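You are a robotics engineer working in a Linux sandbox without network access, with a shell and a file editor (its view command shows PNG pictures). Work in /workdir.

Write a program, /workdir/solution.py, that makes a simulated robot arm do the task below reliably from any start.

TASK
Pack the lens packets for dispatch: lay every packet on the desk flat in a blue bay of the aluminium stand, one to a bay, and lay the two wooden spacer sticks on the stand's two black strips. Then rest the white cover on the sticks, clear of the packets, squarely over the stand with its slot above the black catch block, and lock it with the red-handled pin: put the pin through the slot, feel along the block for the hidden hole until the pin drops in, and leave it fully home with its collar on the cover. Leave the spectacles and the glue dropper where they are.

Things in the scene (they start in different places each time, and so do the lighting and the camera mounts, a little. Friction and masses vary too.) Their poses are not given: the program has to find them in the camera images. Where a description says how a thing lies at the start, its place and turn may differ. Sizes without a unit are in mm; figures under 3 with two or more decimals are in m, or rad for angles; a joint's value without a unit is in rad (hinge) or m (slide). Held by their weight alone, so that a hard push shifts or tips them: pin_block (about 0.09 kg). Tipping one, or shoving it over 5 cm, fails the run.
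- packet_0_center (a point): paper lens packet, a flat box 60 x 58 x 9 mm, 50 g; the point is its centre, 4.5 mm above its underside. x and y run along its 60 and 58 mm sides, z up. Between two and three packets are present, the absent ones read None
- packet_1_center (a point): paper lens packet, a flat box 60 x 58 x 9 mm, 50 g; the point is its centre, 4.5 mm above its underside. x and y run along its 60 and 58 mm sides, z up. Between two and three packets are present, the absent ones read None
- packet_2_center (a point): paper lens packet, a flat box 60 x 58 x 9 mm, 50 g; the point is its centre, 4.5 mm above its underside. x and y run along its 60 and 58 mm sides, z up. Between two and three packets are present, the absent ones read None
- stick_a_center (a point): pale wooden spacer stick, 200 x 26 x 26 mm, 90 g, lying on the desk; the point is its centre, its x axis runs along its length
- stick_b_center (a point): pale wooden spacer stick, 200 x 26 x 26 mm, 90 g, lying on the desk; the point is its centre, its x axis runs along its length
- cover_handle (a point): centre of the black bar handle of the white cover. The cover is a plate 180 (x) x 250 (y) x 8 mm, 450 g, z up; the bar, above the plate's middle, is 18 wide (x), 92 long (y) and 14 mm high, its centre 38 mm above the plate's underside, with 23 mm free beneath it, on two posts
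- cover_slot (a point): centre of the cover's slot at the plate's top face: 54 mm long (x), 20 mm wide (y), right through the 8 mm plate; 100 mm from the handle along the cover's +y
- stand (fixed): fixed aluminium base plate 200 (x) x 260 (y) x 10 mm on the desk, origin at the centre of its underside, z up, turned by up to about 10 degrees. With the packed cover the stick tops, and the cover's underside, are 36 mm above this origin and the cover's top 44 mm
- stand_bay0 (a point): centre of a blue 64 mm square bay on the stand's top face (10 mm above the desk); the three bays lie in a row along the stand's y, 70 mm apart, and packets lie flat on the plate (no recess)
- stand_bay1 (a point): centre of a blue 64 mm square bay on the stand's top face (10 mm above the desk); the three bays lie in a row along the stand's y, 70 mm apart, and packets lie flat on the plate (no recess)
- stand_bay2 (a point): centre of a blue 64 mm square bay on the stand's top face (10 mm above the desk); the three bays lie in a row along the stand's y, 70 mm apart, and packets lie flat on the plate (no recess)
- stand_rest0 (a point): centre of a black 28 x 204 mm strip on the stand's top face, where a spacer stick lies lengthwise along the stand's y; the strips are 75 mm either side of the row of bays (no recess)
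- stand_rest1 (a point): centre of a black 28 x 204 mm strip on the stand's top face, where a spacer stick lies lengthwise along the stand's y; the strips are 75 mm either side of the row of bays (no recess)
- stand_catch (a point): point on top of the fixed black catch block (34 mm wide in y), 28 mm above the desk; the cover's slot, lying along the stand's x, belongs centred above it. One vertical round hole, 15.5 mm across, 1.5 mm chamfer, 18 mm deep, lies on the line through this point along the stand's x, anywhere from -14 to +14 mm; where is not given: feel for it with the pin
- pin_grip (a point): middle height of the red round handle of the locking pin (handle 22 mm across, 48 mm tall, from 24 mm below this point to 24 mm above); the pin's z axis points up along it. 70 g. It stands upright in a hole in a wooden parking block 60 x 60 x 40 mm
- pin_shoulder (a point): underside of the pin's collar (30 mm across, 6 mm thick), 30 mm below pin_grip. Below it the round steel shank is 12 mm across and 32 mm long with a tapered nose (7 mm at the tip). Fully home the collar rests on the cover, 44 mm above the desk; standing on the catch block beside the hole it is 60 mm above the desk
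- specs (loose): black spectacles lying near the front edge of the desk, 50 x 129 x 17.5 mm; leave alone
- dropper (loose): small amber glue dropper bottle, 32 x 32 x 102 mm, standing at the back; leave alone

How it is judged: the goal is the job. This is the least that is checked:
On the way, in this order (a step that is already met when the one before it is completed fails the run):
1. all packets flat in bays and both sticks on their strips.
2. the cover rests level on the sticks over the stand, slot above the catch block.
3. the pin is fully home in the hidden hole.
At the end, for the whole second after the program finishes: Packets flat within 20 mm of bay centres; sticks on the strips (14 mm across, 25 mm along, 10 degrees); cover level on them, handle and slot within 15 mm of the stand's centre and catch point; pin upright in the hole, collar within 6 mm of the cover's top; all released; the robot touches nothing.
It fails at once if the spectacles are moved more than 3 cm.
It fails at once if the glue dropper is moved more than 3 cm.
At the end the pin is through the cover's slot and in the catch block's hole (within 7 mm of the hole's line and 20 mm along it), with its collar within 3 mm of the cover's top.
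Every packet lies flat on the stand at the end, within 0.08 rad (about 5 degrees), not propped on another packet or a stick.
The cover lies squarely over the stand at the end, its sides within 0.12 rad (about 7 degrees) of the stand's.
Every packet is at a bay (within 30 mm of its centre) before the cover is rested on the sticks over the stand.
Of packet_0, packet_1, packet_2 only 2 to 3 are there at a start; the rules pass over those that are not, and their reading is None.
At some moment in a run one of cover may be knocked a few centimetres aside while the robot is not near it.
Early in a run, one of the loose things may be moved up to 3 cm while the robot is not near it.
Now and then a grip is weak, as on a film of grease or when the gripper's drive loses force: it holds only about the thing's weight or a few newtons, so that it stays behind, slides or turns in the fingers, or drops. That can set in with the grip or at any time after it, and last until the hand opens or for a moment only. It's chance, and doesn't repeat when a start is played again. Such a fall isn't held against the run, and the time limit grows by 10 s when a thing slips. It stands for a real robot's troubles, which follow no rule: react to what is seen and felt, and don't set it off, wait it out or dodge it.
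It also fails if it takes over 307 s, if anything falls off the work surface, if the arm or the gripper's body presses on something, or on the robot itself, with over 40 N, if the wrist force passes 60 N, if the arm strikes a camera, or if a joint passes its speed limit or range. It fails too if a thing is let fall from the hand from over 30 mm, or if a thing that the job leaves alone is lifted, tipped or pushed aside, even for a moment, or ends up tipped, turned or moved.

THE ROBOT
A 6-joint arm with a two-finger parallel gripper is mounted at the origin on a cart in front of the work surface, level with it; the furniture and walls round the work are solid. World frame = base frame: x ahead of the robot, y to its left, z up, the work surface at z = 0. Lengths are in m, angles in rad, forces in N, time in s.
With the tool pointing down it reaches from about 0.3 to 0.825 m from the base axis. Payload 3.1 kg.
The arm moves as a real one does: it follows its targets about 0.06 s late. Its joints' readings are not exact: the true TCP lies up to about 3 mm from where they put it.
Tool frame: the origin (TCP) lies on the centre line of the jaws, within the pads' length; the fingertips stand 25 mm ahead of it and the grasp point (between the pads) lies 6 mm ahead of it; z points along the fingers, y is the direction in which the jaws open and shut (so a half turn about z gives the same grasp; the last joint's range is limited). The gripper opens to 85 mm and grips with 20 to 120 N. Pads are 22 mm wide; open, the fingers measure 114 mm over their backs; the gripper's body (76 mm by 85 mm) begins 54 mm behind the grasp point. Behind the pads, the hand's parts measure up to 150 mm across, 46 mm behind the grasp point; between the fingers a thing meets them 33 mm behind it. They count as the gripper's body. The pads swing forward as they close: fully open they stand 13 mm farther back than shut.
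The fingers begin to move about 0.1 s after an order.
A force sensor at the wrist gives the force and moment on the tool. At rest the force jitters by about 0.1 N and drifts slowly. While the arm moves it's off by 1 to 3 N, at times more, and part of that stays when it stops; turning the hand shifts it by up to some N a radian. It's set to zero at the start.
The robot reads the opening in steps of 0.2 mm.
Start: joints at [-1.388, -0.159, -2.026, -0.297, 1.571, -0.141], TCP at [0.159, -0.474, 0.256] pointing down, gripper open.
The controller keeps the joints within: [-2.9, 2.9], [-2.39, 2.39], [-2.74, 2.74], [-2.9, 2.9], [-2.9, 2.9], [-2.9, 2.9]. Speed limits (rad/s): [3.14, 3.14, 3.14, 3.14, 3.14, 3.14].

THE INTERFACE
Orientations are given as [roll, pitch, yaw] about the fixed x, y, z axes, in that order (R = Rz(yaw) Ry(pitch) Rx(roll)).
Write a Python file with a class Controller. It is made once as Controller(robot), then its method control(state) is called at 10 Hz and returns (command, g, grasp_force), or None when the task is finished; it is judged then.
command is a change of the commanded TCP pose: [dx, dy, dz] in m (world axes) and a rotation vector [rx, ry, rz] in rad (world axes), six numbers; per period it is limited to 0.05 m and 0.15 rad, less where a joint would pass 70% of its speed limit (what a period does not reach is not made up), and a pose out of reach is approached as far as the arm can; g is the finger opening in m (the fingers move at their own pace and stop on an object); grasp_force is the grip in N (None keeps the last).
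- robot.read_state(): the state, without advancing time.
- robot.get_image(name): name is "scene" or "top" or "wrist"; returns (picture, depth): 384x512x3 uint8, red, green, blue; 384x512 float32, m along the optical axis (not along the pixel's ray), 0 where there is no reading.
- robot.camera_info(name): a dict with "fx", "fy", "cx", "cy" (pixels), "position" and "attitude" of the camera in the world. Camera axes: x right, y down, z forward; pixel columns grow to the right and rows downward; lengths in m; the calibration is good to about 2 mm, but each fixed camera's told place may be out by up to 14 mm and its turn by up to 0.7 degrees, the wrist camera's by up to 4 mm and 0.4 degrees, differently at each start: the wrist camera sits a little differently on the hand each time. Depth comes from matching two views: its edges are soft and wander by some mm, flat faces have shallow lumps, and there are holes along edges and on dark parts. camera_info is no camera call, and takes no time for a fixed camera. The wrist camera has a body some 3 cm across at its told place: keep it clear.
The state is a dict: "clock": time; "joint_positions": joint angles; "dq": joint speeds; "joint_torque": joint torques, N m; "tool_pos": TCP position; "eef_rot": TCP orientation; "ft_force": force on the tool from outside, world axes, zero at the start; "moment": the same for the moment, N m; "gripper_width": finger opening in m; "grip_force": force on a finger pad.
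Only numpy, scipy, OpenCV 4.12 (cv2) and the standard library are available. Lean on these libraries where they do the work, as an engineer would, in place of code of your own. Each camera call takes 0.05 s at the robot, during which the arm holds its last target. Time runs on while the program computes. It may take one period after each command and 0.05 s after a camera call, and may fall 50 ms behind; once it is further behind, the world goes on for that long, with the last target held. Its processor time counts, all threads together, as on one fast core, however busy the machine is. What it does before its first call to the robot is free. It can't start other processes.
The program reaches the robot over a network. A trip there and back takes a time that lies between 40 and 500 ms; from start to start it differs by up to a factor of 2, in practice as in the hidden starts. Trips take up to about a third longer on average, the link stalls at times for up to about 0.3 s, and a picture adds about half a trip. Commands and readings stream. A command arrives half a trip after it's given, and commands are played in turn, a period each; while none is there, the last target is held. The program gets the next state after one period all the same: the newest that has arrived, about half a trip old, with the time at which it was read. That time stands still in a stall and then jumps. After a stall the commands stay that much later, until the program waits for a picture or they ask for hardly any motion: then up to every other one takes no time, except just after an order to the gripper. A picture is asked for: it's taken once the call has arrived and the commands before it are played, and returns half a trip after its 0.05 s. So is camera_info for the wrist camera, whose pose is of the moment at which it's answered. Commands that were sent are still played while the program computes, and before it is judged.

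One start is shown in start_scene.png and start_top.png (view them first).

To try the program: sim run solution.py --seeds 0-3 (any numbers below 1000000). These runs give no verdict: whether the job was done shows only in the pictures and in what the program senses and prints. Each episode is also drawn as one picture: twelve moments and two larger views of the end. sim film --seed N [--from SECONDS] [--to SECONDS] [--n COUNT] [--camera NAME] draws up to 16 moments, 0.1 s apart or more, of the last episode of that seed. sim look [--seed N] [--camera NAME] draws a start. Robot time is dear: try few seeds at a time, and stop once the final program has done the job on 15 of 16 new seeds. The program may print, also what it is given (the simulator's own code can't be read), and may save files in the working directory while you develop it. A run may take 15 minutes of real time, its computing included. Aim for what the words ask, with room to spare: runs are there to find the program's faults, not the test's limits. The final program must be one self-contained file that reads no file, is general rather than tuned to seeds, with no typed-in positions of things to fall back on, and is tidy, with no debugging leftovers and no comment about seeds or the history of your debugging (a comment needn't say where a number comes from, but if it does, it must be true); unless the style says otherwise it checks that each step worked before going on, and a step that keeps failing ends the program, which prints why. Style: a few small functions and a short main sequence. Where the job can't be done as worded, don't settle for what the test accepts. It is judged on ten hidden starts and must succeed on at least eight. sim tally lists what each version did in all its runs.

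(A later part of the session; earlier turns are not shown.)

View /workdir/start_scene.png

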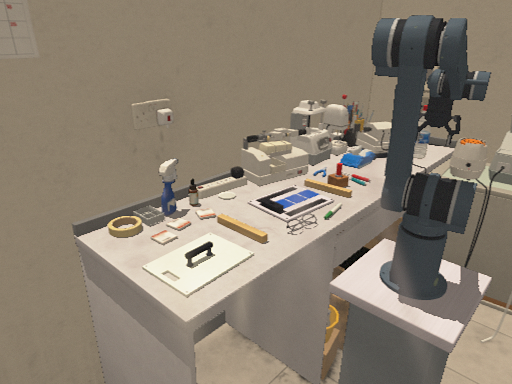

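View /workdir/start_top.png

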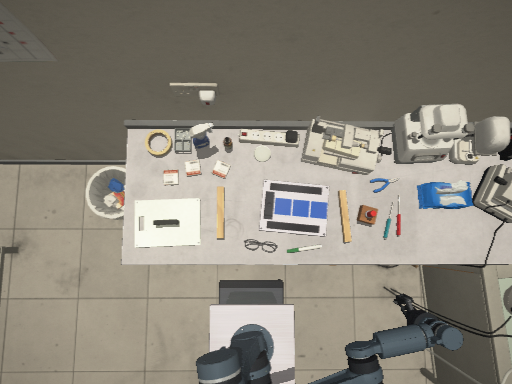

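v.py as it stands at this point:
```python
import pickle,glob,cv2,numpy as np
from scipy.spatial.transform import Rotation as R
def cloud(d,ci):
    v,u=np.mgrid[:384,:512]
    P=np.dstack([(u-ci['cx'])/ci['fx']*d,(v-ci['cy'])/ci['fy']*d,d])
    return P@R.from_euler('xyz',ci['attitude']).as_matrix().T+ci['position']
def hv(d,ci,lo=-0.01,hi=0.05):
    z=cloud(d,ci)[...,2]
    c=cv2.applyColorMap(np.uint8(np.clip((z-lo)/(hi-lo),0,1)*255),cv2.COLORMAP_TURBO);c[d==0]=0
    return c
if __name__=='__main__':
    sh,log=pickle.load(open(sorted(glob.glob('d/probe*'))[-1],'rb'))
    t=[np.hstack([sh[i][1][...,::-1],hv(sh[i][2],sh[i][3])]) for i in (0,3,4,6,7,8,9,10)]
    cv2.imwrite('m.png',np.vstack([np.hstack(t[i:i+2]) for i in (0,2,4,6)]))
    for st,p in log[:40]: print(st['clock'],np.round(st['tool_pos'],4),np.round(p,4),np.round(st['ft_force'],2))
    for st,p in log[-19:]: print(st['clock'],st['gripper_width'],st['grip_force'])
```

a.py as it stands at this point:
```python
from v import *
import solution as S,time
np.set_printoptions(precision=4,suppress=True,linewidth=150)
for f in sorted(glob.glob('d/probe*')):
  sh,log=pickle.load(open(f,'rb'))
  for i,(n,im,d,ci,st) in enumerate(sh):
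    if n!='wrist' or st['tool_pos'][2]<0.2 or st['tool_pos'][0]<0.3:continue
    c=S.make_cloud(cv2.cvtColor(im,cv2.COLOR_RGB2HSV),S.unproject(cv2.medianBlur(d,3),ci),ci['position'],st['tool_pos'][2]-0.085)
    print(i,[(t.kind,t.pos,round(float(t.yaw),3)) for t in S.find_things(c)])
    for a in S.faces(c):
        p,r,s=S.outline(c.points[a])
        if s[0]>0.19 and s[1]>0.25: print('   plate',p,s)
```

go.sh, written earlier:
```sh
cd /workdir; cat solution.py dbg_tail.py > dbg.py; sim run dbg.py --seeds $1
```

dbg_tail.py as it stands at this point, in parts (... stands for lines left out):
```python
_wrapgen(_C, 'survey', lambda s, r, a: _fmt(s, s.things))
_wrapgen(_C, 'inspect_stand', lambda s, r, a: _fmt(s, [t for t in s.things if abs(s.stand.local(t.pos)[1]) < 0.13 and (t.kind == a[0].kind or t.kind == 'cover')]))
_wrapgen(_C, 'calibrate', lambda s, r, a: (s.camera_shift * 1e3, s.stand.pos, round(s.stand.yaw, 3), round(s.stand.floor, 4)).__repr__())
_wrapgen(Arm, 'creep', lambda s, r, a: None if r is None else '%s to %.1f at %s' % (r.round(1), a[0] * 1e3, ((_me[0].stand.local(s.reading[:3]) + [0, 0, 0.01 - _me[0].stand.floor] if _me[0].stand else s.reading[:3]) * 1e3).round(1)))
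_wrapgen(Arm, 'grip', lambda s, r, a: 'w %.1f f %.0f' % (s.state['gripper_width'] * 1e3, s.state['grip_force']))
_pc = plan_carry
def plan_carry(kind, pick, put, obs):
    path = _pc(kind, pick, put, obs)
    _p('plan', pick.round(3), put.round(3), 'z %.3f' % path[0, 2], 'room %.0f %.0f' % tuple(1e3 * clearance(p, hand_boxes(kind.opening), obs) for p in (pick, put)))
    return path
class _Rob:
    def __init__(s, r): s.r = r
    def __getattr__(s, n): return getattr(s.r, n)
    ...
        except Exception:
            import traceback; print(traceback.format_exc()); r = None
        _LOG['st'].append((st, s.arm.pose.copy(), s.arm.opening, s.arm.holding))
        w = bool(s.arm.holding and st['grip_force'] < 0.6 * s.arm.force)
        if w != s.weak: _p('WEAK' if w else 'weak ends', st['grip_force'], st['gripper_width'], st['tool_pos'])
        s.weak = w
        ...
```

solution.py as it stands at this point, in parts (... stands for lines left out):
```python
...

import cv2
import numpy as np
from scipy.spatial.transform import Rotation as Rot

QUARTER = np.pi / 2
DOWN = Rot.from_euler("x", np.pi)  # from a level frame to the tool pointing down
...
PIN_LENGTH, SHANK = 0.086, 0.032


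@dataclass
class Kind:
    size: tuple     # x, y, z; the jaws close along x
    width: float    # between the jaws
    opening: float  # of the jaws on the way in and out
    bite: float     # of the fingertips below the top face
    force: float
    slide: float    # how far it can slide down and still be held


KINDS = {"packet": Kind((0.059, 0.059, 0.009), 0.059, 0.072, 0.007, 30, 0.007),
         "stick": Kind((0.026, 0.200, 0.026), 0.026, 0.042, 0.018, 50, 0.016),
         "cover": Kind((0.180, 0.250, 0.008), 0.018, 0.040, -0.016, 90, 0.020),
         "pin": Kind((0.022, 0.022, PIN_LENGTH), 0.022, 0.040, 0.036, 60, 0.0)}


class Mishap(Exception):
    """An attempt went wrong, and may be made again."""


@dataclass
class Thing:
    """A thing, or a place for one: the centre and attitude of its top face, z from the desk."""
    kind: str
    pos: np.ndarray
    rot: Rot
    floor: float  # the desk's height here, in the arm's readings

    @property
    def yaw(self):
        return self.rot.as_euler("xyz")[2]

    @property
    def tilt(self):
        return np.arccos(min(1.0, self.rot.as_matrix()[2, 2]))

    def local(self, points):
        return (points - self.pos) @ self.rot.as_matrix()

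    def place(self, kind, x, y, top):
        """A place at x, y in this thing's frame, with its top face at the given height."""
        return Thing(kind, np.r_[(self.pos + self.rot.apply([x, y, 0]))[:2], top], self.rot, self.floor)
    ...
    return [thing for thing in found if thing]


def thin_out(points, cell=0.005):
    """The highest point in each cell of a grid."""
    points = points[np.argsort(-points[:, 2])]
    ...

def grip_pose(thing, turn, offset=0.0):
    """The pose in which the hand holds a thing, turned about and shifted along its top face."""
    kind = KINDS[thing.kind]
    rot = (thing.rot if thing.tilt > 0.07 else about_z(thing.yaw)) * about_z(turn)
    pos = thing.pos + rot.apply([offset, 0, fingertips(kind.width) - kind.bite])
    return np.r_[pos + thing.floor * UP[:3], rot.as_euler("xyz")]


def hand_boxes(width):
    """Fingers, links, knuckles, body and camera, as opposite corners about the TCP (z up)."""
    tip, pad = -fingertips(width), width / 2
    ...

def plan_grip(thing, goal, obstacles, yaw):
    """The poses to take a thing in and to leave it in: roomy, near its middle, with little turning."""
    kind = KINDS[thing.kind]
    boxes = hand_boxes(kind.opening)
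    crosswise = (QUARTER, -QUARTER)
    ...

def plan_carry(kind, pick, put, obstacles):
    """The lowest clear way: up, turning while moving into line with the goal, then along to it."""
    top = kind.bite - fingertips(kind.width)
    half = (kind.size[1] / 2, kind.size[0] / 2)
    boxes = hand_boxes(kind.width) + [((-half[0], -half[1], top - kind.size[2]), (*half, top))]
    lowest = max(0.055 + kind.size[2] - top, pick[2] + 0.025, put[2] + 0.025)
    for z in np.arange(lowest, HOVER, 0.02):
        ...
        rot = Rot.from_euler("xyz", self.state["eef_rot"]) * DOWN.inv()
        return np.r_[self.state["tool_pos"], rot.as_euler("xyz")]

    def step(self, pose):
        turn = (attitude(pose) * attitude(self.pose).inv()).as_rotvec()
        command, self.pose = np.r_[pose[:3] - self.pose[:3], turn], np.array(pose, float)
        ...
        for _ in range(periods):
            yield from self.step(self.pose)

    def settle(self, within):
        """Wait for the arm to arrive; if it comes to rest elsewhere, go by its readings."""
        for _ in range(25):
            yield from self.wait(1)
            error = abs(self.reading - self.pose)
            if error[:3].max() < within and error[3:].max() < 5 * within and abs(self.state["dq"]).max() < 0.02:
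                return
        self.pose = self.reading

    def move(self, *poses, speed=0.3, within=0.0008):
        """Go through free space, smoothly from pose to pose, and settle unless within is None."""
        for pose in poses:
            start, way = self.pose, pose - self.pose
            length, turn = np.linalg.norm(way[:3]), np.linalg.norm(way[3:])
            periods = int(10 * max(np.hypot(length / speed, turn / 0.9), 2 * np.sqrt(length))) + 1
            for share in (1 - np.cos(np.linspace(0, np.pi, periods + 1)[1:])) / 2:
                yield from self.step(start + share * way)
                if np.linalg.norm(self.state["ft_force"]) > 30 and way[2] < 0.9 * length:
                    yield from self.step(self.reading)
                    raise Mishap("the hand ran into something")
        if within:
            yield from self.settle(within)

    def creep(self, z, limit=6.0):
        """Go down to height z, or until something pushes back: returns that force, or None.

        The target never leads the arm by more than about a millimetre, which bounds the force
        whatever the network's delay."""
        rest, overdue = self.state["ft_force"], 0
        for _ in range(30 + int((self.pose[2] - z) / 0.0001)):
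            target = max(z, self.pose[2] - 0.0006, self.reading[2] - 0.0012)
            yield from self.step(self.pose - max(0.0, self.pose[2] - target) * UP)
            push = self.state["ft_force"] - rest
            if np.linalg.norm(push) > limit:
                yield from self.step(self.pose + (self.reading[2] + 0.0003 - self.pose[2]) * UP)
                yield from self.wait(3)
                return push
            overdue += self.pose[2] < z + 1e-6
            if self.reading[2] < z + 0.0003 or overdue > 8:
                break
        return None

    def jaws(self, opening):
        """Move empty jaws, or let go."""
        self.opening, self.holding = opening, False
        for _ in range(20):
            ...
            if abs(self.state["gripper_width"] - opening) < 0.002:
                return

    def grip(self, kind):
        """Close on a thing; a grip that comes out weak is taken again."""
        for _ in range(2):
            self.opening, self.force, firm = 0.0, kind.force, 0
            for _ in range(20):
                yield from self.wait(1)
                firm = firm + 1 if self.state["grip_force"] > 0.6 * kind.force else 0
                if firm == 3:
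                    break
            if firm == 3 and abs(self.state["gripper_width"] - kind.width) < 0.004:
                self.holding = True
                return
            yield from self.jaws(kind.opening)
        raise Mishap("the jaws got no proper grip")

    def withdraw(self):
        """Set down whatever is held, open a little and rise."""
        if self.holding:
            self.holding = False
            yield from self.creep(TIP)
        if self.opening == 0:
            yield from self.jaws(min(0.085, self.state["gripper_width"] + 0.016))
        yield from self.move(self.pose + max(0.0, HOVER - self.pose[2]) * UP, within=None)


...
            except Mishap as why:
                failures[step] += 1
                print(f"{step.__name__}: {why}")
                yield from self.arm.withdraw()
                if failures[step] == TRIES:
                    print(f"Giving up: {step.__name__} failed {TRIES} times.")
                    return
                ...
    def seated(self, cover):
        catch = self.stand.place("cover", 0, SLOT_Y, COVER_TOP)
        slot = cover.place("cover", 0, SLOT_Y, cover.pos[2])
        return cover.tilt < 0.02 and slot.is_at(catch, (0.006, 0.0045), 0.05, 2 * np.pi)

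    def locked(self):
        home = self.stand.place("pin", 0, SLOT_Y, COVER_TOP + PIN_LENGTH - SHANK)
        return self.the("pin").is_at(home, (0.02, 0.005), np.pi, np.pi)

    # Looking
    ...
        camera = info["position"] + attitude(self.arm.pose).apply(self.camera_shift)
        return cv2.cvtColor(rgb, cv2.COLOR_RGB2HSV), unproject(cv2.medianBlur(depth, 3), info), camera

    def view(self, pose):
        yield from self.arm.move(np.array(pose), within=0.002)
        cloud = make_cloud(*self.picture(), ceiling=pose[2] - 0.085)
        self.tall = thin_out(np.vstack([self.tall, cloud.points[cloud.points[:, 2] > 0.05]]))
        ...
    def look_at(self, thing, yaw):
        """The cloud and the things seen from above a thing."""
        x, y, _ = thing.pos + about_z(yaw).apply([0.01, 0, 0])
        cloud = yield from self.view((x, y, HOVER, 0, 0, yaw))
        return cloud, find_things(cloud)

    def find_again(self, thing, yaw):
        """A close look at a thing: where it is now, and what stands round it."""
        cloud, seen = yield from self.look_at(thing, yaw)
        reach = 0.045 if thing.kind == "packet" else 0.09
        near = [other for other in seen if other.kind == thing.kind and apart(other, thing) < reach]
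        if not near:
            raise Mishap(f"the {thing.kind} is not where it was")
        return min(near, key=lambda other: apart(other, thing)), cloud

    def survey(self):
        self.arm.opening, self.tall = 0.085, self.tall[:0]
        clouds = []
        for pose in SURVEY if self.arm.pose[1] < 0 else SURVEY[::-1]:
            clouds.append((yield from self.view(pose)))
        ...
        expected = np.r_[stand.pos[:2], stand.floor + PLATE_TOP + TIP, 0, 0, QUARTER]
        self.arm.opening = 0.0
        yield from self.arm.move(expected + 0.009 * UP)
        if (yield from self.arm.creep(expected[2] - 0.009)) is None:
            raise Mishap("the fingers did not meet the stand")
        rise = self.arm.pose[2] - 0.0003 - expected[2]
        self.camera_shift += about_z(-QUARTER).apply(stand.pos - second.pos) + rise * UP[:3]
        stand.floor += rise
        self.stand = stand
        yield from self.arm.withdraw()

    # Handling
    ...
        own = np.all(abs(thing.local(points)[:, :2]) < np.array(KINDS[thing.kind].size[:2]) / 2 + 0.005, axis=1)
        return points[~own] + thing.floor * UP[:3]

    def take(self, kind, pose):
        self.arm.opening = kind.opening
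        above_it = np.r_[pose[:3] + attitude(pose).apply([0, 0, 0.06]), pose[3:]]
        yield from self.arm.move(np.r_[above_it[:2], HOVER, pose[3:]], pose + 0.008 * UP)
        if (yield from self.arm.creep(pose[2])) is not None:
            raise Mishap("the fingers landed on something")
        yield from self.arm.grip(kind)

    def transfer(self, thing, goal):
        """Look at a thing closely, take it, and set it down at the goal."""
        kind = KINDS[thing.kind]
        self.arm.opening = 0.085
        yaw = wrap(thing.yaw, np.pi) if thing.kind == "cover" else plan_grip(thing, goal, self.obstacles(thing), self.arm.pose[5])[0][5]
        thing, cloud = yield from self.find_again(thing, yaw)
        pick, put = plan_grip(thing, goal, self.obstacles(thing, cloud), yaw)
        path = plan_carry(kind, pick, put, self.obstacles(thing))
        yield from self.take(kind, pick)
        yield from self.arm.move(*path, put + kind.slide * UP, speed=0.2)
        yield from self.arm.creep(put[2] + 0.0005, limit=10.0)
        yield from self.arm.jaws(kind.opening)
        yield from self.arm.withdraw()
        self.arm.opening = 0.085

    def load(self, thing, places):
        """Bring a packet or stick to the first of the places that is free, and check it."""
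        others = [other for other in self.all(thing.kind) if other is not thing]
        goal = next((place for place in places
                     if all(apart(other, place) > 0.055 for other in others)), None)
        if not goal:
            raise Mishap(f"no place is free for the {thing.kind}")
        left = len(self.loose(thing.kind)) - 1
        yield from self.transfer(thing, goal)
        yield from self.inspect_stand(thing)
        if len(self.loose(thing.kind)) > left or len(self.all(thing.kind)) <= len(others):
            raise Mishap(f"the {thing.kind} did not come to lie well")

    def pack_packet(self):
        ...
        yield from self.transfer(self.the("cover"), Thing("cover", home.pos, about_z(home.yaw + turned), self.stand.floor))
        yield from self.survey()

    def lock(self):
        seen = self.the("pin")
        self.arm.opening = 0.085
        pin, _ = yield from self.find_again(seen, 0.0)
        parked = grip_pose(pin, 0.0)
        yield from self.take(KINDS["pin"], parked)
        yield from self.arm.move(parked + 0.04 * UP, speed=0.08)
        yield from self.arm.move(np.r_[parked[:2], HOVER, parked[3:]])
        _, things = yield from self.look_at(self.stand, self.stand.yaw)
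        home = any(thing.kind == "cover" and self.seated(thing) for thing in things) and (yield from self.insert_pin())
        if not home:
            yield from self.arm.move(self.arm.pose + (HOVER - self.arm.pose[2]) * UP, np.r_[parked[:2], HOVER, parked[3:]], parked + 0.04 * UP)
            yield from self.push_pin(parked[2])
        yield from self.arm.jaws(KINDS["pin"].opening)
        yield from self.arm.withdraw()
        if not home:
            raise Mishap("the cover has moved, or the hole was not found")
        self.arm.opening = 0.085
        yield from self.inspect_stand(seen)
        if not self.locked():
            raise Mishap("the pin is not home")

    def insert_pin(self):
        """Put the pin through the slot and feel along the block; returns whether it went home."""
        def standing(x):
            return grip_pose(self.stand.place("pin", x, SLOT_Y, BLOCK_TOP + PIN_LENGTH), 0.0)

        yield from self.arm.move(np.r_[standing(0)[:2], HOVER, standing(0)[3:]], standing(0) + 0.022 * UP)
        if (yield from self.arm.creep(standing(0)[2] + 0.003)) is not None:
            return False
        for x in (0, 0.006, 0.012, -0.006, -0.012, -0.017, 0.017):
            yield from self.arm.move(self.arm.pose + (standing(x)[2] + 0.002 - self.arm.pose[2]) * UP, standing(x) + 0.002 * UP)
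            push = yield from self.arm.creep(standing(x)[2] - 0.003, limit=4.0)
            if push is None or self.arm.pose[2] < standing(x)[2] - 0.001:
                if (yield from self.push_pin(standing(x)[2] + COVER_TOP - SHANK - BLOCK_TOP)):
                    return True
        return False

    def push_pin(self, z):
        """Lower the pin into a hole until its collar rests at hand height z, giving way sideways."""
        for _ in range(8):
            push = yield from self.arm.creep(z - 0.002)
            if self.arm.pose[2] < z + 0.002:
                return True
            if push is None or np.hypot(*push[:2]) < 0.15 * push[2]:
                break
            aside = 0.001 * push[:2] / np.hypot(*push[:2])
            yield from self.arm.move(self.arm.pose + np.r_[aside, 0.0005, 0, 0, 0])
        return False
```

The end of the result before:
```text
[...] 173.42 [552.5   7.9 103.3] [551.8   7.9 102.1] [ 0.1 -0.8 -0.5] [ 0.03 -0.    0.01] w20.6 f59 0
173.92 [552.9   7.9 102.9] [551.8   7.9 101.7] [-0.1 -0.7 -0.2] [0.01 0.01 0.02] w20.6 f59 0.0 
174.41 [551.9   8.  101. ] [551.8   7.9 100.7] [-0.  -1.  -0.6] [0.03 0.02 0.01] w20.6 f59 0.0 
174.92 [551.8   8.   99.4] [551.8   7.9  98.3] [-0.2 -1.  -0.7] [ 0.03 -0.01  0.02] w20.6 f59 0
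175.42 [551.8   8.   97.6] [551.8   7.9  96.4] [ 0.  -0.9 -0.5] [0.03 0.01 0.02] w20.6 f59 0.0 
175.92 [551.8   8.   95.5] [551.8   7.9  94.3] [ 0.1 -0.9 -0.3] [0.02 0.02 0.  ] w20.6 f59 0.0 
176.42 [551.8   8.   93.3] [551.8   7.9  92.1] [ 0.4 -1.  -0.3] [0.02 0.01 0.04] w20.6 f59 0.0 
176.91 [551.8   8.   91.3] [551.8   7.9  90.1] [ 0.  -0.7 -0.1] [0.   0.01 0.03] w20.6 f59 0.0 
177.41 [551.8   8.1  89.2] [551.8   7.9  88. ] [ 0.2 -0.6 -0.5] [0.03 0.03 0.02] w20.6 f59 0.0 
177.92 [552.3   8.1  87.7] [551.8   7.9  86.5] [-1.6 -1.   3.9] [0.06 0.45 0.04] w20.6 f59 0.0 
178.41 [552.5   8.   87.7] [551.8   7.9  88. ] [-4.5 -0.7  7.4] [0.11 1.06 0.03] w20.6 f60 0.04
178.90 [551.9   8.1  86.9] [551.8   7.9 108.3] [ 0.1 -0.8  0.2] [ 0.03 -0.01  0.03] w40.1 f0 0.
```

```bash
cd /workdir; cat > c.py <<'E'
from v import *
import solution as S,time
from scipy.optimize import least_squares
np.set_printoptions(precision=2,suppress=True,linewidth=170)
for f in sorted(glob.glob('d/run*')):
  L=pickle.load(open(f,'rb'))
  for im,d,ci,st,pose,shift in L['pics']:
    if st['grip_force']<1: continue
    A=R.from_euler('xyz',st['eef_rot'])*S.DOWN.inv()
    P=(S.unproject(cv2.medianBlur(d,3),ci)+ci['position']+A.apply(shift)-st['tool_pos']).reshape(-1,3)@A.as_matrix()
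    red=S.colours(cv2.cvtColor(im,cv2.COLOR_RGB2HSV).reshape(-1,3))[0]
    Q=P[red&(np.linalg.norm(P,axis=1)<0.07)&(abs(P[:,1])<0.007)][::8]
    def res(q):
        l=(Q-[q[0],q[3],q[1]])@R.from_euler('y',q[2]).as_matrix()
        return np.maximum(np.hypot(l[:,0],l[:,1])-0.011,l[:,2])
    t=time.time();r=least_squares(res,[0,0.0115,0,0],loss='soft_l1',f_scale=0.0005,x_scale=[1,1,30,1])
    print(f,len(Q),r.x*1000,np.std(r.fun)*1e3,time.time()-t, (S.KINDS['pin'].bite-S.fingertips(0.022))*1e3)
cv2.imwrite('m.png',cv2.resize(np.hstack([im[...,::-1]]),None,fx=1,fy=1))
E
python3 c.py
```

```text
d/run_2176706.pk 534 [ 1.33 11.32 -4.9  -0.17] 0.2276724553480152 0.00783538818359375 11.443049999167222
d/run_2180515.pk 525 [ 0.8   9.86 -0.91 -1.31] 0.2533169435249719 0.006183624267578125 11.443049999167222
d/run_2180763.pk 516 [ 1.99 10.2  -2.46 -0.01] 0.2883120704746533 0.008986234664916992 11.443049999167222
d/run_2180787.pk 548 [ 2.81  9.79 -1.04 -0.35] 0.23328913430713516 0.006757497787475586 11.443049999167222
d/run_2181016.pk 556 [ 2.83 10.15 -1.9  -1.45] 0.22621344433000012 0.007919549942016602 11.443049999167222
d/run_2182617.pk 534 [ 2.07 10.08 -1.81  0.07] 0.24356928854032064 0.006815195083618164 11.443049999167222
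d/run_2183926.pk 485 [-0.08 11.86  2.05 -1.01] 0.2702501024733973 0.005070209503173828 11.443049999167222
```

```bash
cd /workdir; python3 - <<'E'
s=open('solution.py').read()
def rep(a,b):
    global s
    assert s.count(a)==1,a
    s=s.replace(a,b)
def between(a,b,new):
    global s
    i=s.index(a); j=s.index(b,i) if b else len(s)
    s=s[:i]+new+s[j:]
rep('from scipy.spatial.transform import Rotation as Rot\n','from scipy.optimize import least_squares\nfrom scipy.spatial.transform import Rotation as Rot\nfrom scipy.stats import siegelslopes\n')
rep('TRIES = 4 ','TRIES = 5 ')
between('@dataclass\nclass Kind','class Mishap','''@dataclass
class Kind:
    size: tuple     # x, y, z; the jaws close along x
    width: float    # between the jaws
    opening: float  # of the jaws on the way in and out
    bite: float     # of the fingertips below the top face
    force: float

    @property
    def top(self):
        """Height of the top face over the TCP, when held."""
        return self.bite - fingertips(self.width)


KINDS = {"packet": Kind((0.059, 0.059, 0.009), 0.059, 0.072, 0.007, 40),
         "stick": Kind((0.026, 0.200, 0.026), 0.026, 0.042, 0.018, 60),
         "cover": Kind((0.180, 0.250, 0.008), 0.018, 0.040, -0.016, 90),
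         "pin": Kind((0.022, 0.022, PIN_LENGTH), 0.022, 0.040, 0.036, 60)}


''')
rep('''    kind = KINDS[thing.kind]
    rot = (thing.rot''','''    rot = (thing.rot''')
rep("fingertips(kind.width) - kind.bite])","-KINDS[thing.kind].top])")
rep('''    top = kind.bite - fingertips(kind.width)
    half = (kind.size[1] / 2, kind.size[0] / 2)
''','''    top, half = kind.top, (kind.size[1] / 2, kind.size[0] / 2)
''')
rep('''def thin_out(''','''def measure_sag(points, kind):
    """How far the lower end of a held thing hangs below its proper place; points in the hand's frame."""
    x, y, z = points.T
    half = kind.size[1] / 2
    face = points[(x > 0) & (x < 0.8 * half) & (abs(y) < 0.3 * kind.size[0]) & (abs(z - kind.top) < 0.02)]
    if len(face) < 200:
        return 0.03
    slope, height = siegelslopes(*face[::len(face) // 100, [2, 0]].T)
    return max(0.0, kind.top - height + 1.4 * half * abs(slope))


def measure_pin(points, red, guess):
    """The held pin, from a fit of its handle; points and pin in the hand's frame."""
    points = points[red & (np.linalg.norm(points, axis=1) < 0.08) & (abs(points[:, 1]) < 0.007)][::8]
    if len(points) < 30:
        raise Mishap("the pin is not to be seen in the hand")

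    def pin(x, z, pitch):
        return Thing("pin", np.array([x, 0, z]), Rot.from_euler("y", pitch), 0.0)

    def misfit(values):
        x, y, z = pin(*values).local(points).T
        return np.maximum(np.hypot(x, y) - KINDS["pin"].width / 2, z)

    start = [guess.pos[0], guess.pos[2], guess.rot.as_rotvec()[1]]
    return pin(*least_squares(misfit, start, loss="soft_l1", f_scale=0.0005, x_scale=[1, 1, 30]).x)


def thin_out(''')
rep('''def hand_boxes(''','''def pose_holding(held, place):
    """The pose that brings a held thing, given in the hand's frame, to a place."""
    rot = place.rot * held.rot.inv()
    return np.r_[place.pos - rot.apply(held.pos) + place.floor * UP[:3], rot.as_euler("xyz")]


def at_height(pose, z):
    return np.r_[pose[:2], z, pose[3:]]


def hand_boxes(''')
between('    def step(self, pose):','    def step(self, pose):','''    @property
    def firm(self):
        return self.state["grip_force"] > 0.75 * self.force

''')
between('    def settle(','    def jaws(','''    def settle(self, within):
        """Wait for the arm to arrive; if it comes to rest well off its target, go by its readings."""
        for waited in range(22):
            yield from self.wait(1)
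            error = abs(self.reading - self.pose) * [1, 1, 1, 0.2, 0.2, 0.2]
            if error.max() < (within if waited < 10 else 0.003) and abs(self.state["dq"]).max() < 0.02:
                return
        if error.max() > 0.004:
            self.pose = self.reading

    def move(self, *poses, within=0.0008):
        """Go through free space, smoothly from pose to pose, and settle unless within is None."""
        speed, ease = (0.2, 2.8) if self.holding else (0.3, 2.0)
        for pose in poses:
            start, way = self.pose, pose - self.pose
            length, turn = np.linalg.norm(way[:3]), np.linalg.norm(way[3:])
            periods = int(10 * max(np.hypot(length / speed, turn / 0.9), ease * np.sqrt(length))) + 1
            for share in (1 - np.cos(np.linspace(0, np.pi, periods + 1)[1:])) / 2:
                yield from self.step(start + share * way)
                if np.linalg.norm(self.state["ft_force"]) > 30 and way[2] < 0.9 * length:
                    yield from self.step(self.reading)
                    raise Mishap("the hand ran into something")
        if within:
            yield from self.settle(within)

    def creep(self, z, limit=6.0, yielding=False):
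        """Go down to height z; returns True if something pushes back first.

        The target hardly gains on the arm once it leads by a millimetre, which bounds the force
        whatever the network's delay. If yielding, the hand gives way to sideways forces."""
        rest = self.state["ft_force"]
        while self.reading[2] > z + 0.0002:
            step = np.clip(self.pose[2] - max(z, self.reading[2] - 0.0012), 0.0001, 0.0006)
            push = self.state["ft_force"] - rest
            if push[2] > limit or np.linalg.norm(push) > 2 * limit or self.pose[2] < self.reading[2] - 0.005:
                yield from self.step(at_height(self.pose, self.reading[2] + 0.0003))
                yield from self.wait(3)
                return True
            aside = np.clip(0.00005 * (push[:2] - np.clip(push[:2], -1.5, 1.5)), -0.0003, 0.0003)
            yield from self.step(self.pose + np.r_[yielding * aside, -step, 0, 0, 0])
        yield from self.step(at_height(self.pose, z))
        return False

''')
between('    def grip(','    def withdraw(','''    def grip(self, kind):
        """Close on a thing; a grip that comes out weak is taken again."""
        for _ in range(2):
            self.opening, self.force, firm = 0.0, kind.force, 0
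            for _ in range(15):
                yield from self.wait(1)
                firm = firm + 1 if self.firm else 0
                if firm == 3 and abs(self.state["gripper_width"] - kind.width) < 0.005:
                    self.holding = True
                    return
            yield from self.jaws(kind.opening)
        raise Mishap("the jaws got no proper grip")

''')
rep("self.pose + max(0.0, HOVER - self.pose[2]) * UP, within","at_height(self.pose, max(HOVER, self.pose[2])), within")
rep('''                yield from self.arm.withdraw()
                if failures''','''                if failures''')
rep('''    def survey(self):
''','''    def survey(self):
        yield from self.arm.withdraw()
''')
rep('''    def view(self, pose):''','''    def in_hand(self):
        """The wrist camera's points in the hand's frame, and which of them are red."""
        hsv, points, camera = self.picture()
        pose = self.arm.reading
        points = (points.reshape(-1, 3) + camera - pose[:3]) @ attitude(pose).as_matrix()
        return points, colours(hsv.reshape(-1, 3))[0]

    def view(self, pose):''')
rep('''self.view((x, y, HOVER, 0, 0, yaw))''','''self.view((x, y, HOVER + 0.08 * (thing.kind == "cover"), 0, 0, yaw))''')
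rep('''        reach = 0.045 if thing.kind == "packet" else 0.09''','''        reach = 0.045 if thing.kind == "packet" else 0.12''')
rep("if (yield from self.arm.creep(expected[2] - 0.009)) is None:","if not (yield from self.arm.creep(expected[2] - 0.009)):")
between('    def take(','    def load(','''    def take(self, kind, pose):
        self.arm.opening = kind.opening
        yield from self.arm.move(at_height(pose, HOVER), pose + 0.007 * UP)
        if (yield from self.arm.creep(pose[2])):
            raise Mishap("the fingers landed on something")
        yield from self.arm.grip(kind)

    def set_down(self, kind, pose):
        """Lower the held thing from above a pose, allowing for how it hangs, and let it go."""
        sag = measure_sag(self.in_hand()[0], kind)
        yield from self.arm.move(at_height(pose, min(self.arm.pose[2], pose[2] + sag + 0.004)))
        yield from self.arm.creep(pose[2] + 0.0005, limit=10.0)
        if self.arm.pose[2] > pose[2] + 0.004:  # a light grip lets it swing level
            self.arm.force = 20
            yield from self.arm.creep(pose[2] + 0.0005, limit=10.0)
        yield from self.arm.jaws(kind.opening)
        yield from self.arm.withdraw()

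    def transfer(self, thing, goal):
        """Look at a thing closely, take it, and set it down at the goal."""
        kind, yaw = KINDS[thing.kind], wrap(thing.yaw, np.pi)
        if thing.kind != "cover":
            yaw = plan_grip(thing, goal, self.obstacles(thing), self.arm.pose[5])[0][5]
        thing, cloud = yield from self.find_again(thing, yaw)
        pick, put = plan_grip(thing, goal, self.obstacles(thing, cloud), yaw)
        lifted, *onward = plan_carry(kind, pick, put, self.obstacles(thing))
        yield from self.take(kind, pick)
        yield from self.arm.move(at_height(lifted, pick[2] + 0.025), within=0.003)
        if measure_sag(self.in_hand()[0], kind) > 0.015 or not self.arm.firm:
            yield from self.set_down(kind, pick)
            raise Mishap(f"the grip on the {thing.kind} is weak")
        yield from self.arm.move(lifted, *onward, within=0.003)
        yield from self.set_down(kind, put)

''')
rep('''        yield from self.arm.move(np.array(pose), within''','''        if not self.arm.holding:
            self.arm.opening = 0.085
        yield from self.arm.move(np.array(pose), within''')
rep("        self.arm.opening, self.tall = 0.085, self.tall[:0]\n        clouds = []","        self.tall, clouds = self.tall[:0], []")
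rep("(0.02, 0.005), np.pi","(0.02, 0.007), np.pi")
rep("(0.006, 0.0045)","(0.007, 0.005)")
between('    def lock(self):',None,'''    def lock(self):
        """Draw the pin from its block and, if the cover is still seated, bring it home."""
        kind, pin = KINDS["pin"], self.the("pin")
        parked, _ = yield from self.find_again(pin, 0.0)
        pose = grip_pose(parked, 0.0)
        yield from self.take(kind, pose)
        yield from self.arm.move(pose + 0.02 * UP)
        held = measure_pin(*self.in_hand(), Thing("pin", kind.top * UP[:3], Rot.identity(), 0.0))
        if held.pos[2] < kind.top - 0.006 or not self.arm.firm:
            raise Mishap("the grip on the pin is weak")
        yield from self.arm.move(at_height(pose, HOVER), within=None)
        _, seen = yield from self.look_at(self.stand, self.stand.yaw)
        seated = any(thing.kind == "cover" and self.seated(thing) for thing in seen)
        if not (seated and (yield from self.feel_for_hole(held))):
            over_block = pose_holding(measure_pin(*self.in_hand(), held), parked) + (SHANK + 0.005) * UP
            yield from self.arm.move(at_height(self.arm.pose, HOVER), at_height(over_block, HOVER), over_block)
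            raise Mishap("the pin found no hole" if seated else "the cover has moved")
        yield from self.arm.jaws(kind.opening)
        yield from self.arm.withdraw()
        yield from self.inspect_stand(pin)
        if not self.locked():
            raise Mishap("the pin is not home")

    def feel_for_hole(self, held):
        """Put the pin through the slot and probe along the block; returns whether it went home."""
        def standing(x):
            return pose_holding(held, self.stand.place("pin", x, SLOT_Y, BLOCK_TOP + PIN_LENGTH))

        drop = BLOCK_TOP + SHANK - COVER_TOP
        yield from self.arm.move(at_height(standing(0), HOVER), standing(0) + 0.05 * UP, within=0.002)
        held = measure_pin(*self.in_hand(), held)
        yield from self.arm.move(standing(0) + 0.02 * UP)
        if (yield from self.arm.creep(standing(0)[2] + 0.004, yielding=True)):
            return False
        for x in (0, 0.006, 0.012, -0.006, -0.012, -0.016, 0.016):
            clear = standing(x) + 0.004 * UP
            yield from self.arm.move(at_height(self.arm.pose, clear[2]), clear)
            for limit in (5.0, 12.0):  # more force only once the nose is in
                yield from self.arm.creep(standing(x)[2] - drop - 0.003, limit, yielding=True)
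                held = measure_pin(*self.in_hand(), held)
                depth = standing(x)[2] - self.arm.reading[2]
                if depth > drop - 0.0025:
                    return True
                if depth < 0.003:
                    break
        return False
''')
rep('''            yield from self.creep(TIP)''','''            yield from self.creep(TIP, limit=8.0, yielding=True)''')
open('solution.py','w').write(s)

s=open('dbg_tail.py').read()
rep("None if r is None else '%s to %.1f at %s' % (r.round(1),","None if not r else '%s to %.1f at %s' % (s.state['ft_force'].round(1),")
rep("st['grip_force'] < 0.6 * s.arm.force","st['grip_force'] < 0.75 * s.arm.force")
rep("class _Rob:",'''_ms = measure_sag
def measure_sag(p, k):
    r = _ms(p, k)
    if r > 0.003: _p('sag %.1f' % (r * 1e3))
    return r
_mp = measure_pin
def measure_pin(*a):
    r = _mp(*a); _p('held', (r.pos * 1e3).round(1), r.rot.as_rotvec()[1].round(3)); return r
class _Rob:''')
rep("    _p('plan', pick.round(3), put.round(3), 'z %.3f'","    _p('plan', pick.round(2), 'yaw %.2f' % put[5], 'z %.3f'")
open('dbg_tail.py','w').write(s)
E
bash go.sh 20-25
```

```text
seed 20: ran (221.07 s, 1.37 s of it while the program computed)
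  peaks (forces smoothed over 0.04 s; joint_speed as a share of its limit): {'wrist_N': 21.02, 'joint_speed': 0.5}
  printed:
    9.8 survey cov(450 298 8 y0.09) sti(460 102 26 y1.33) sti(502 -367 26 y1.56) pin(429 -445 94 y0.00) sta(547 -142 10 y-0.13) pac(597 399 9 y3.03) pac(630 34 8 y1.55) pac(673 206 8 y1.10)
    22.9 creep [-14.    1.2  15. ] to 30.4 at [ 547.5 -141.4   36.2]
    24.4 calibrate (array([-0.8008, -0.5581, -3.162 ]), array([ 0.5472, -0.1414,  0.01  ]), np.float64(-0.13), np.float64(0.0012))
    26.7 plan [ 0.63  0.03  0.02  0.    0.   -1.57] yaw -1.70 z 0.077 room 14 72
    33.8 grip w 58.7 f 45
    44.2 inspect_stand pac(-1.5 -94.6 18.6 y-0.010 t0.002)
    49.9 plan [0.67 0.21 0.02 0.   0.   2.67] yaw 1.44 z 0.077 room 31 74
    54.9 grip w 56.9 f 33
    55.0 WEAK 19.361329972743988 0.057378000000000005 [0.6721 0.2067 0.0221]
    59.3 weak ends 18.676680028438568 0.057378000000000005 [0.6722 0.2064 0.0226]
    pack_packet: the grip on the packet is weak
    71.7 survey cov(-153.9 423.7 8.0 y0.220 t0.001) sti(-118.2 230.3 26.0 y1.461 t0.009) sti(-16.2 -226.8 25.9 y-1.438 t0.020) pin(-78.6 -316.9 93.8 y0.130 t0.000) sta(-0.7 0.0 10.0 y0.000 t0.000) pac(-1.3 -93.5 18.6 y0.008 t0.003) pac(-22.2 544.2 8.8 y0.013 t0.006) pac(78.6 361.2 8.5 y-0.356 t0.003)
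    77.8 plan [0.67 0.21 0.02 0.   0.   2.69] yaw 1.44 z 0.077 room 31 76
    83.6 grip w 56.7 f 46
    94.6 inspect_stand pac(-1.3 -95.0 18.5 y0.007 t0.005) pac(-1.3 -25.9 18.6 y-0.002 t0.003)
    97.6 plan [ 0.6   0.4   0.02  0.    0.   -0.12] yaw 1.44 z 0.077 room 1000 85
    104.7 grip w 58.7 f 45
    116.4 inspect_stand pac(0.1 -93.9 18.5 y-0.003 t0.004) pac(-1.0 -24.4 18.7 y0.048 t0.002) pac(-1.3 45.9 18.6 y-0.003 t0.003)
    119.6 plan [ 0.46  0.1   0.03  0.    0.   -0.23] yaw -1.70 z 0.087 room 1000 15
    124.8 grip w 24.5 f 63
    136.1 inspect_stand sti(75.1 -0.2 35.9 y-0.000 t0.001)
    138.6 plan [ 0.5  -0.37  0.03  0.    0.   -0.01] yaw 1.44 z 0.147 room 29 1000
    147.2 grip w 24.7 f 63
    158.6 inspect_stand sti(-76.8 -0.9 35.9 y0.002 t0.002) sti(75.6 -1.3 35.9 y-0.004 t0.002)
    161.5 plan [0.45 0.3  0.05 0.   0.   1.66] yaw 1.44 z 0.111 room 1000 77
    168.3 grip w 16.0 f 90
    178.9 inspect_stand cov(-0.5 -1.0 43.9 y0.011 t0.000)
    187.1 grip w 20.4 f 59
    188.0 held [ 2.1  0.  11.6] -0.001
    194.6 held [ 1.5  0.  10.3] 0.003
    203.3 creep [-2.3 -1.1  6.8] to 85.9 at [ -0.6 100.  102.2]
    203.3 held [ 1.5  0.  10.9] 0.004
    207.3 creep [-2.6 -1.   5.6] to 85.3 at [  5.2 100.  101.8]
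    207.3 held [ 1.6  0.  10.9] 0.004
    216.1 creep [-2.3 -1.4  6.4] to 85.3 at [ 11.5 100.1  86.2]
    216.1 held [ 1.6  0.  10.9] 0.003
    219.2 inspect_stand cov(-2.6 0.5 43.9 y-0.001 t0.000) pin(10.6 102.6 97.7 y0.130 t0.000)
    Packed and locked.
    d/run_2190077.pk
seed 21: ran (150.42 s, 0.64 s of it while the program computed)
  peaks (forces smoothed over 0.04 s; joint_speed as a share of its limit): {'wrist_N': 20.66, 'joint_speed': 0.5}
  printed:
    9.1 survey cov(417 324 8 y0.14) sti(408 -372 26 y2.00) sti(508 73 26 y1.42) sta(542 -119 10 y-0.13) pin(552 -390 94 y0.00) pac(599 335 9 y1.46) pac(623 186 9 y2.11)
    20.7 creep [-14.4   2.8  15.1] to 29.5 at [ 541.7 -118.    36.2]
    22.1 calibrate (array([-1.7281, -1.0699, -2.2863]), array([ 0.5415, -0.118 ,  0.01  ]), np.float64(-0.124), np.float64(0.0012))
    23.7 plan [0.62 0.18 0.02 0.   0.   2.08] yaw 1.45 z 0.077 room 47 78
    28.6 grip w 58.7 f 45
    38.0 inspect_stand pac(-1.4 -95.0 18.7 y-0.008 t0.007)
    40.1 plan [0.6  0.34 0.02 0.   0.   1.46] yaw 1.45 z 0.077 room 95 86
    44.8 grip w 58.5 f 45
    54.3 inspect_stand pac(-1.6 -93.3 18.5 y0.000 t0.002) pac(-2.1 -23.5 18.6 y0.001 t0.003)
    56.7 plan [ 0.51  0.07  0.03  0.    0.   -0.14] yaw -1.70 z 0.087 room 1000 33
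    61.4 grip w 24.5 f 63
    70.6 creep [-1.9  0.4  9.7] to 44.0 at [76.1  0.1 43.2]
    73.1 inspect_stand sti(76.9 -1.8 35.8 y-0.007 t0.005)
    75.2 plan [ 0.41 -0.37  0.03  0.    0.   -2.71] yaw -1.70 z 0.087 room 65 1000
    80.1 grip w 24.5 f 63
    89.5 inspect_stand sti(-76.1 0.6 35.9 y0.005 t0.006) sti(76.7 -1.1 35.8 y-0.006 t0.005)
    92.9 plan [0.37 0.26 0.05 0.   0.   1.71] yaw 1.45 z 0.111 room 1000 93
    99.2 grip w 16.0 f 90
    104.2 sag 8.3
    108.4 creep [-2.7  0.8  7.1] to 86.4 at [ 1.1 -0.1 89.2]
    112.6 creep [ 2.  -0.9  7.4] to 86.4 at [ 1.7 -0.2 89.2]
    114.9 inspect_stand cov(-0.1 -1.6 43.9 y0.007 t0.000)
    122.3 grip w 20.6 f 59
    123.2 held [ 0.9  0.  11.5] -0.009
    129.2 held [ 0.9  0.  10.1] -0.002
    137.4 creep [ 8.8  0.2 -1.7] to 86.1 at [-0.1 99.8 98. ]
    137.4 held [ 0.6  0.  10.9] -0.016
    145.8 creep [10.3 -0.4  6. ] to 85.3 at [ 0.3 99.8 86.5]
    145.8 held [ 0.6  0.  10.9] -0.017
    148.7 inspect_stand cov(-1.6 1.7 43.9 y-0.001 t0.001) pin(-0.2 102.2 97.8 y0.124 t0.000)
    Packed and locked.
    d/run_2189278.pk
seed 22: ran (182.22 s, 1.08 s of it while the program computed)
  peaks (forces smoothed over 0.04 s; joint_speed as a share of its limit): {'wrist_N': 15.63, 'joint_speed': 0.5}
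  printed:
    9.6 survey sti(407 -367 26 y1.91) cov(443 312 8 y0.34) sta(539 -146 10 y0.05) sti(590 45 26 y1.41) pin(523 -448 94 y0.00) pac(615 358 9 y2.79) pac(644 213 9 y2.03) pac(664 109 9 y0.18)
    20.7 creep [-8.7  3.4 12.1] to 26.7 at [ 540.4 -147.3   36.2]
    22.3 calibrate (array([ 2.091 , -0.5469,  0.4881]), array([ 0.54  , -0.1472,  0.01  ]), np.float64(0.047), np.float64(0.0012))
    23.9 plan [0.66 0.1  0.02 0.   0.   1.75] yaw 1.62 z 0.077 room 14 54
    28.4 grip w 56.7 f 45
    38.0 inspect_stand pac(-2.0 -93.8 18.7 y0.030 t0.001)
    40.0 plan [0.64 0.21 0.02 0.   0.   2.02] yaw 1.62 z 0.077 room 29 67
    44.7 grip w 58.7 f 45
    54.0 inspect_stand pac(-1.1 -24.3 18.7 y-0.003 t0.003) pac(-0.5 -93.4 18.7 y-0.007 t0.001)
    56.6 plan [0.61 0.35 0.02 0.   0.   1.21] yaw 1.62 z 0.077 room 103 87
    61.2 grip w 56.5 f 45
    62.2 WEAK 20.264174938201904 0.057378000000000005 [0.6139 0.3539 0.0463]
    68.3 weak ends 20.220667719841003 0.057378000000000005 [ 0.5379 -0.102   0.0333]
    70.7 inspect_stand pac(-1.5 47.4 18.6 y0.001 t0.006) pac(-1.2 -24.4 18.7 y0.001 t0.005) pac(-0.8 -92.9 18.7 y0.019 t0.004)
    73.8 plan [ 0.59  0.04  0.03  0.    0.   -0.16] yaw -1.52 z 0.087 room 37 28
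    78.5 grip w 24.5 f 63
    88.1 inspect_stand sti(75.1 -1.4 36.0 y0.003 t0.001)
    90.2 plan [ 0.41 -0.37  0.03  0.    0.   -2.79] yaw -1.52 z 0.087 room 46 1000
    95.0 grip w 24.5 f 63
    104.4 inspect_stand sti(-77.3 1.6 36.0 y-0.014 t0.013) sti(75.4 -0.5 36.0 y0.007 t0.004)
    107.6 plan [0.44 0.31 0.05 0.   0.   1.91] yaw 1.62 z 0.111 room 1000 78
    113.6 grip w 16.0 f 90
    122.1 creep [-1.5  1.2  7. ] to 86.4 at [ 0.9 -0.1 85.7]
    124.4 inspect_stand cov(-0.0 -0.4 44.0 y-0.003 t0.000)
    131.5 grip w 20.6 f 59
    131.8 WEAK 7.07876869419124 0.021462000000000002 [ 0.5226 -0.4527  0.084 ]
    132.7 held [ 3.1  0.  -8.5] -0.007
    lock: the grip on the pin is weak
    132.7 weak ends 6.883312636055052 0.021462000000000002 [ 0.5221 -0.4528  0.1037]
    143.9 creep [0.2 0.7 8. ] to 25.0 at [ -30.2 -304.6   71.3]
    152.1 survey cov(-0.8 4.3 44.0 y0.003 t0.000) pin(-30.1 -306.8 94.0 y-0.047 t0.000)
    160.8 grip w 20.6 f 59
    161.7 held [ 1.4  0.  11.4] -0.002
    164.7 WEAK 24.22791047124548 0.021243 [ 0.5493 -0.1652  0.3031]
    164.8 weak ends 59.076832619612105 0.020367 [ 0.5506 -0.1514  0.3021]
    167.5 held [1.2 0.  6.3] -0.005
    177.7 creep [-0.8  0.   6.7] to 89.9 at [-0.4 99.6 90.7]
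    177.7 held [1.3 0.  7.1] -0.007
    180.5 inspect_stand cov(-1.5 1.4 44.0 y0.000 t0.000) pin(-2.4 102.1 98.0 y-0.047 t0.000)
    Packed and locked.
    d/run_2189839.pk
seed 23: ran (157.94 s, 0.54 s of it while the program computed)
  peaks (forces smoothed over 0.04 s; joint_speed as a share of its limit): {'wrist_N': 20.87, 'joint_speed': 0.5}
  printed:
    9.6 survey sti(389 -394 26 y2.42) cov(417 299 8 y0.05) sti(425 55 26 y1.48) sta(555 -159 10 y-0.12) pin(573 -401 94 y0.00) pac(637 103 9 y0.83) pac(637 298 9 y2.05)
    23.8 creep [-17.    4.3  14.8] to 32.0 at [ 554.1 -159.4   36.2]
    25.4 calibrate (array([ 0.1523, -0.8793, -4.822 ]), array([ 0.5539, -0.1594,  0.01  ]), np.float64(-0.12), np.float64(0.0012))
    27.1 plan [0.64 0.1  0.02 0.   0.   2.39] yaw 1.45 z 0.077 room 29 61
    32.8 grip w 56.7 f 45
    43.7 inspect_stand pac(-1.5 -95.1 18.6 y-0.006 t0.004)
    46.4 plan [0.64 0.3  0.02 0.   0.   2.08] yaw 1.45 z 0.077 room 73 65
    51.6 grip w 58.7 f 45
    62.5 inspect_stand pac(-1.6 -94.6 18.5 y-0.006 t0.001) pac(-1.1 -24.3 18.6 y-0.006 t0.006)
    65.2 plan [ 0.46  0.05  0.03  0.    0.   -0.09] yaw 1.45 z 0.087 room 1000 27
    70.9 grip w 24.5 f 63
    81.5 creep [-5.9  1.   9.9] to 44.0 at [76.1 39.9 43.1]
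    83.9 inspect_stand sti(75.9 0.2 35.8 y0.002 t0.002)
    86.0 plan [ 0.39 -0.4   0.03  0.    0.    0.84] yaw 1.45 z 0.087 room 74 1000
    91.7 grip w 24.5 f 63
    102.1 inspect_stand sti(-76.9 -0.6 35.8 y-0.005 t0.001) sti(76.4 1.6 35.8 y0.004 t0.006)
    105.1 plan [ 0.36  0.29  0.05  0.    0.   -1.51] yaw -1.69 z 0.111 room 1000 68
    112.3 grip w 16.0 f 90
    117.9 sag 3.1
    124.4 inspect_stand cov(-0.2 2.7 43.9 y-0.005 t0.000)
    132.8 grip w 20.4 f 59
    133.8 held [ 0.7  0.  11.4] -0.003
    139.9 held [0.1 0.  9.7] -0.0
    153.2 creep [-5.   1.9 15.7] to 86.5 at [  3.6 100.1  86.3]
    153.2 held [ 0.4  0.  10.9] 0.001
    156.1 inspect_stand cov(-2.0 1.6 43.9 y0.003 t0.000) pin(1.8 103.9 97.8 y0.120 t0.000)
    Packed and locked.
    d/run_2189346.pk
seed 24: ran (152.19 s, 0.97 s of it while the program computed)
  peaks (forces smoothed over 0.04 s; joint_speed as a share of its limit): {'wrist_N': 18.87, 'joint_speed': 0.44}
  printed:
    9.4 survey cov(477 308 8 y1.25) sti(483 84 26 y1.55) sti(492 -357 26 y1.63) sta(545 -134 10 y0.00) pin(498 -458 94 y0.00) pac(623 91 9 y1.44) pac(643 185 9 y2.96)
    21.1 creep [-10.7   2.8  14.3] to 27.1 at [ 542.7 -131.1   36.2]
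    22.8 calibrate (array([-2.4531, -3.5634,  0.0882]), array([ 0.5425, -0.1311,  0.01  ]), np.float64(0.003), np.float64(0.0012))
    24.4 plan [ 0.62  0.09  0.02  0.    0.   -0.13] yaw -1.57 z 0.077 room 23 56
    31.0 grip w 56.7 f 45
    41.4 inspect_stand pac(-1.7 -97.6 18.6 y-0.001 t0.001)
    43.4 plan [ 0.64  0.19  0.02  0.    0.   -1.75] yaw -1.57 z 0.077 room 36 74
    49.2 grip w 56.7 f 45
    52.7 WEAK 20.480404794216156 0.057378000000000005 [0.5427 0.0949 0.0771]
    57.0 weak ends 18.819241225719452 0.057378000000000005 [ 0.5427 -0.1558  0.0334]
    59.3 inspect_stand pac(-1.4 -97.0 18.6 y-0.002 t0.003) pac(-0.9 -24.2 18.6 y0.002 t0.001)
    61.8 plan [ 0.48  0.08  0.03  0.    0.   -0.02] yaw -1.57 z 0.087 room 1000 34
    67.2 grip w 24.5 f 63
    77.7 inspect_stand sti(75.0 -2.0 35.9 y-0.003 t0.000)
    80.5 plan [ 0.49 -0.36  0.03  0.    0.   -3.09] yaw -1.57 z 0.147 room 15 1000
    85.6 grip w 24.5 f 63
    96.9 inspect_stand sti(-76.7 1.3 35.9 y-0.002 t0.009) sti(75.5 -1.1 35.9 y-0.004 t0.002)
    101.1 plan [0.41 0.33 0.05 0.   0.   2.82] yaw 1.57 z 0.111 room 1000 78
    108.0 grip w 16.0 f 89
    119.3 inspect_stand cov(-1.9 -1.6 43.9 y-0.003 t0.000)
    127.2 grip w 20.6 f 59
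    128.1 held [ 2.5  0.  11.2] -0.002
    134.4 held [2.6 0.  9.6] 0.005
    147.6 creep [-0.9 -0.9  6.1] to 86.6 at [ 0.7 99.8 86.5]
    147.6 held [ 2.4  0.  10.7] 0.001
    150.4 inspect_stand cov(-1.8 -0.7 44.0 y0.004 t0.000) pin(1.1 101.3 97.8 y-0.003 t0.000)
    Packed and locked.
    d/run_2191332.pk
seed 25: ran (210.53 s, 1.55 s of it while the program computed)
  peaks (forces smoothed over 0.04 s; joint_speed as a share of its limit): {'wrist_N': 21.37, 'joint_speed': 0.52}
  printed:
    9.8 survey cov(441 306 8 y-0.09) sti(480 100 26 y1.50) sti(527 -362 26 y1.53) sta(547 -152 10 y-0.04) pin(489 -455 94 y0.00) pac(610 333 9 y3.13) pac(622 92 9 y1.38) pac(659 223 9 y2.69)
    22.4 creep [-14.1   4.5  15.5] to 29.2 at [ 544.9 -154.3   36.2]
    23.9 calibrate (array([ 1.9057, -2.8183, -2.0083]), array([ 0.5447, -0.1542,  0.01  ]), np.float64(-0.04), np.float64(0.0012))
    25.4 plan [ 0.62  0.09  0.02  0.    0.   -0.19] yaw -1.61 z 0.077 room 12 58
    32.1 grip w 56.7 f 45
    43.3 inspect_stand pac(-1.0 -96.3 18.7 y-0.003 t0.001)
    45.6 plan [ 0.66  0.22  0.02  0.    0.   -2.03] yaw -1.61 z 0.077 room 22 66
    51.0 grip w 56.7 f 45
    51.1 WEAK 2.222244255244732 0.058035 [0.6564 0.2207 0.0221]
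    51.8 sag 5.7
    pack_packet: the thing slipped out of the hand
    52.5 weak ends 0.0 0.0 [0.6564 0.2209 0.0474]
    61.0 survey cov(-124.7 454.2 8.0 y-0.051 t0.000) sti(-76.7 249.6 25.9 y1.538 t0.019) sti(-12.0 -209.7 25.9 y-1.568 t0.012) pin(-46.4 -305.2 93.8 y0.040 t0.000) pac(-0.9 -94.7 18.5 y0.000 t0.003) pac(42.6 487.4 8.6 y-0.022 t0.004) pac(94.5 380.9 8.5 y-0.422 t0.006)
    64.5 plan [ 0.66  0.22  0.02  0.    0.   -2.04] yaw -1.61 z 0.077 room 22 70
    69.7 grip w 56.7 f 45
    80.1 inspect_stand pac(-0.5 -95.1 18.7 y0.039 t0.001) pac(-0.7 -23.1 18.6 y-0.002 t0.002)
    82.7 plan [ 0.61  0.33  0.02  0.    0.   -1.6 ] yaw -1.61 z 0.077 room 82 84
    87.7 grip w 56.7 f 45
    98.0 inspect_stand pac(-0.4 -94.5 18.7 y-0.001 t0.001) pac(-0.6 -23.0 18.6 y0.010 t0.002) pac(-1.3 47.6 18.7 y-0.002 t0.005)
    101.0 plan [ 0.5   0.09  0.03  0.    0.   -0.07] yaw -1.61 z 0.107 room 1000 10
    108.4 grip w 24.5 f 63
    119.6 inspect_stand sti(75.8 -1.4 35.9 y-0.006 t0.004)
    122.3 plan [ 0.56 -0.37  0.03  0.    0.   -0.04] yaw 1.53 z 0.147 room 13 1000
    127.8 grip w 24.5 f 63
    139.6 inspect_stand sti(-76.9 1.0 35.9 y0.000 t0.002) sti(75.4 -2.2 35.9 y0.002 t0.001)
    142.9 plan [0.44 0.3  0.05 0.   0.   1.48] yaw 1.53 z 0.111 room 1000 72
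    149.5 grip w 16.0 f 90
    154.7 sag 3.2
    159.0 creep [-1.9  1.3  6.3] to 86.4 at [ 0.9 -0.1 85.6]
    161.5 inspect_stand cov(-0.6 -0.4 43.9 y0.003 t0.000)
    169.7 grip w 20.4 f 59
    170.7 held [ 2.   0.  11.1] -0.012
    176.8 held [1.7 0.  9.6] -0.009
    185.4 creep [-1.4  0.4  6.1] to 86.6 at [ -0.9  99.9 102.4]
    185.4 held [ 1.9  0.  10.6] -0.006
    189.8 creep [-1.1  0.   6.5] to 85.6 at [  4.8  99.9 102.4]
    189.8 held [ 1.9  0.  10.6] -0.009
    193.7 creep [-1.6  0.6  6.3] to 85.6 at [ 10.8  99.9 102.4]
    193.7 held [ 1.9  0.  10.6] -0.008
    197.6 creep [-1.3  0.1  6.4] to 85.6 at [ -7.2  99.8 102.3]
    197.6 held [ 1.9  0.  10.6] -0.008
    205.7 creep [-1.2  0.1  5.9] to 85.6 at [-13.   99.8  86.4]
    205.7 held [ 1.9  0.  10.6] -0.011
    208.7 inspect_stand cov(-1.8 1.7 44.0 y0.004 t0.001) pin(-14.7 102.0 97.7 y0.040 t0.000)
    Packed and locked.
    d/run_2192398.pk
seed 20 drawn, picture: /workdir/pics/film_15_20.png
seed 21 drawn, picture: /workdir/pics/film_15_21.png
seed 22 drawn, picture: /workdir/pics/film_15_22.png
seed 23 drawn, picture: /workdir/pics/film_15_23.png
seed 24 drawn, picture: /workdir/pics/film_15_24.png
seed 25 drawn, picture: /workdir/pics/film_15_25.png
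6 run
```

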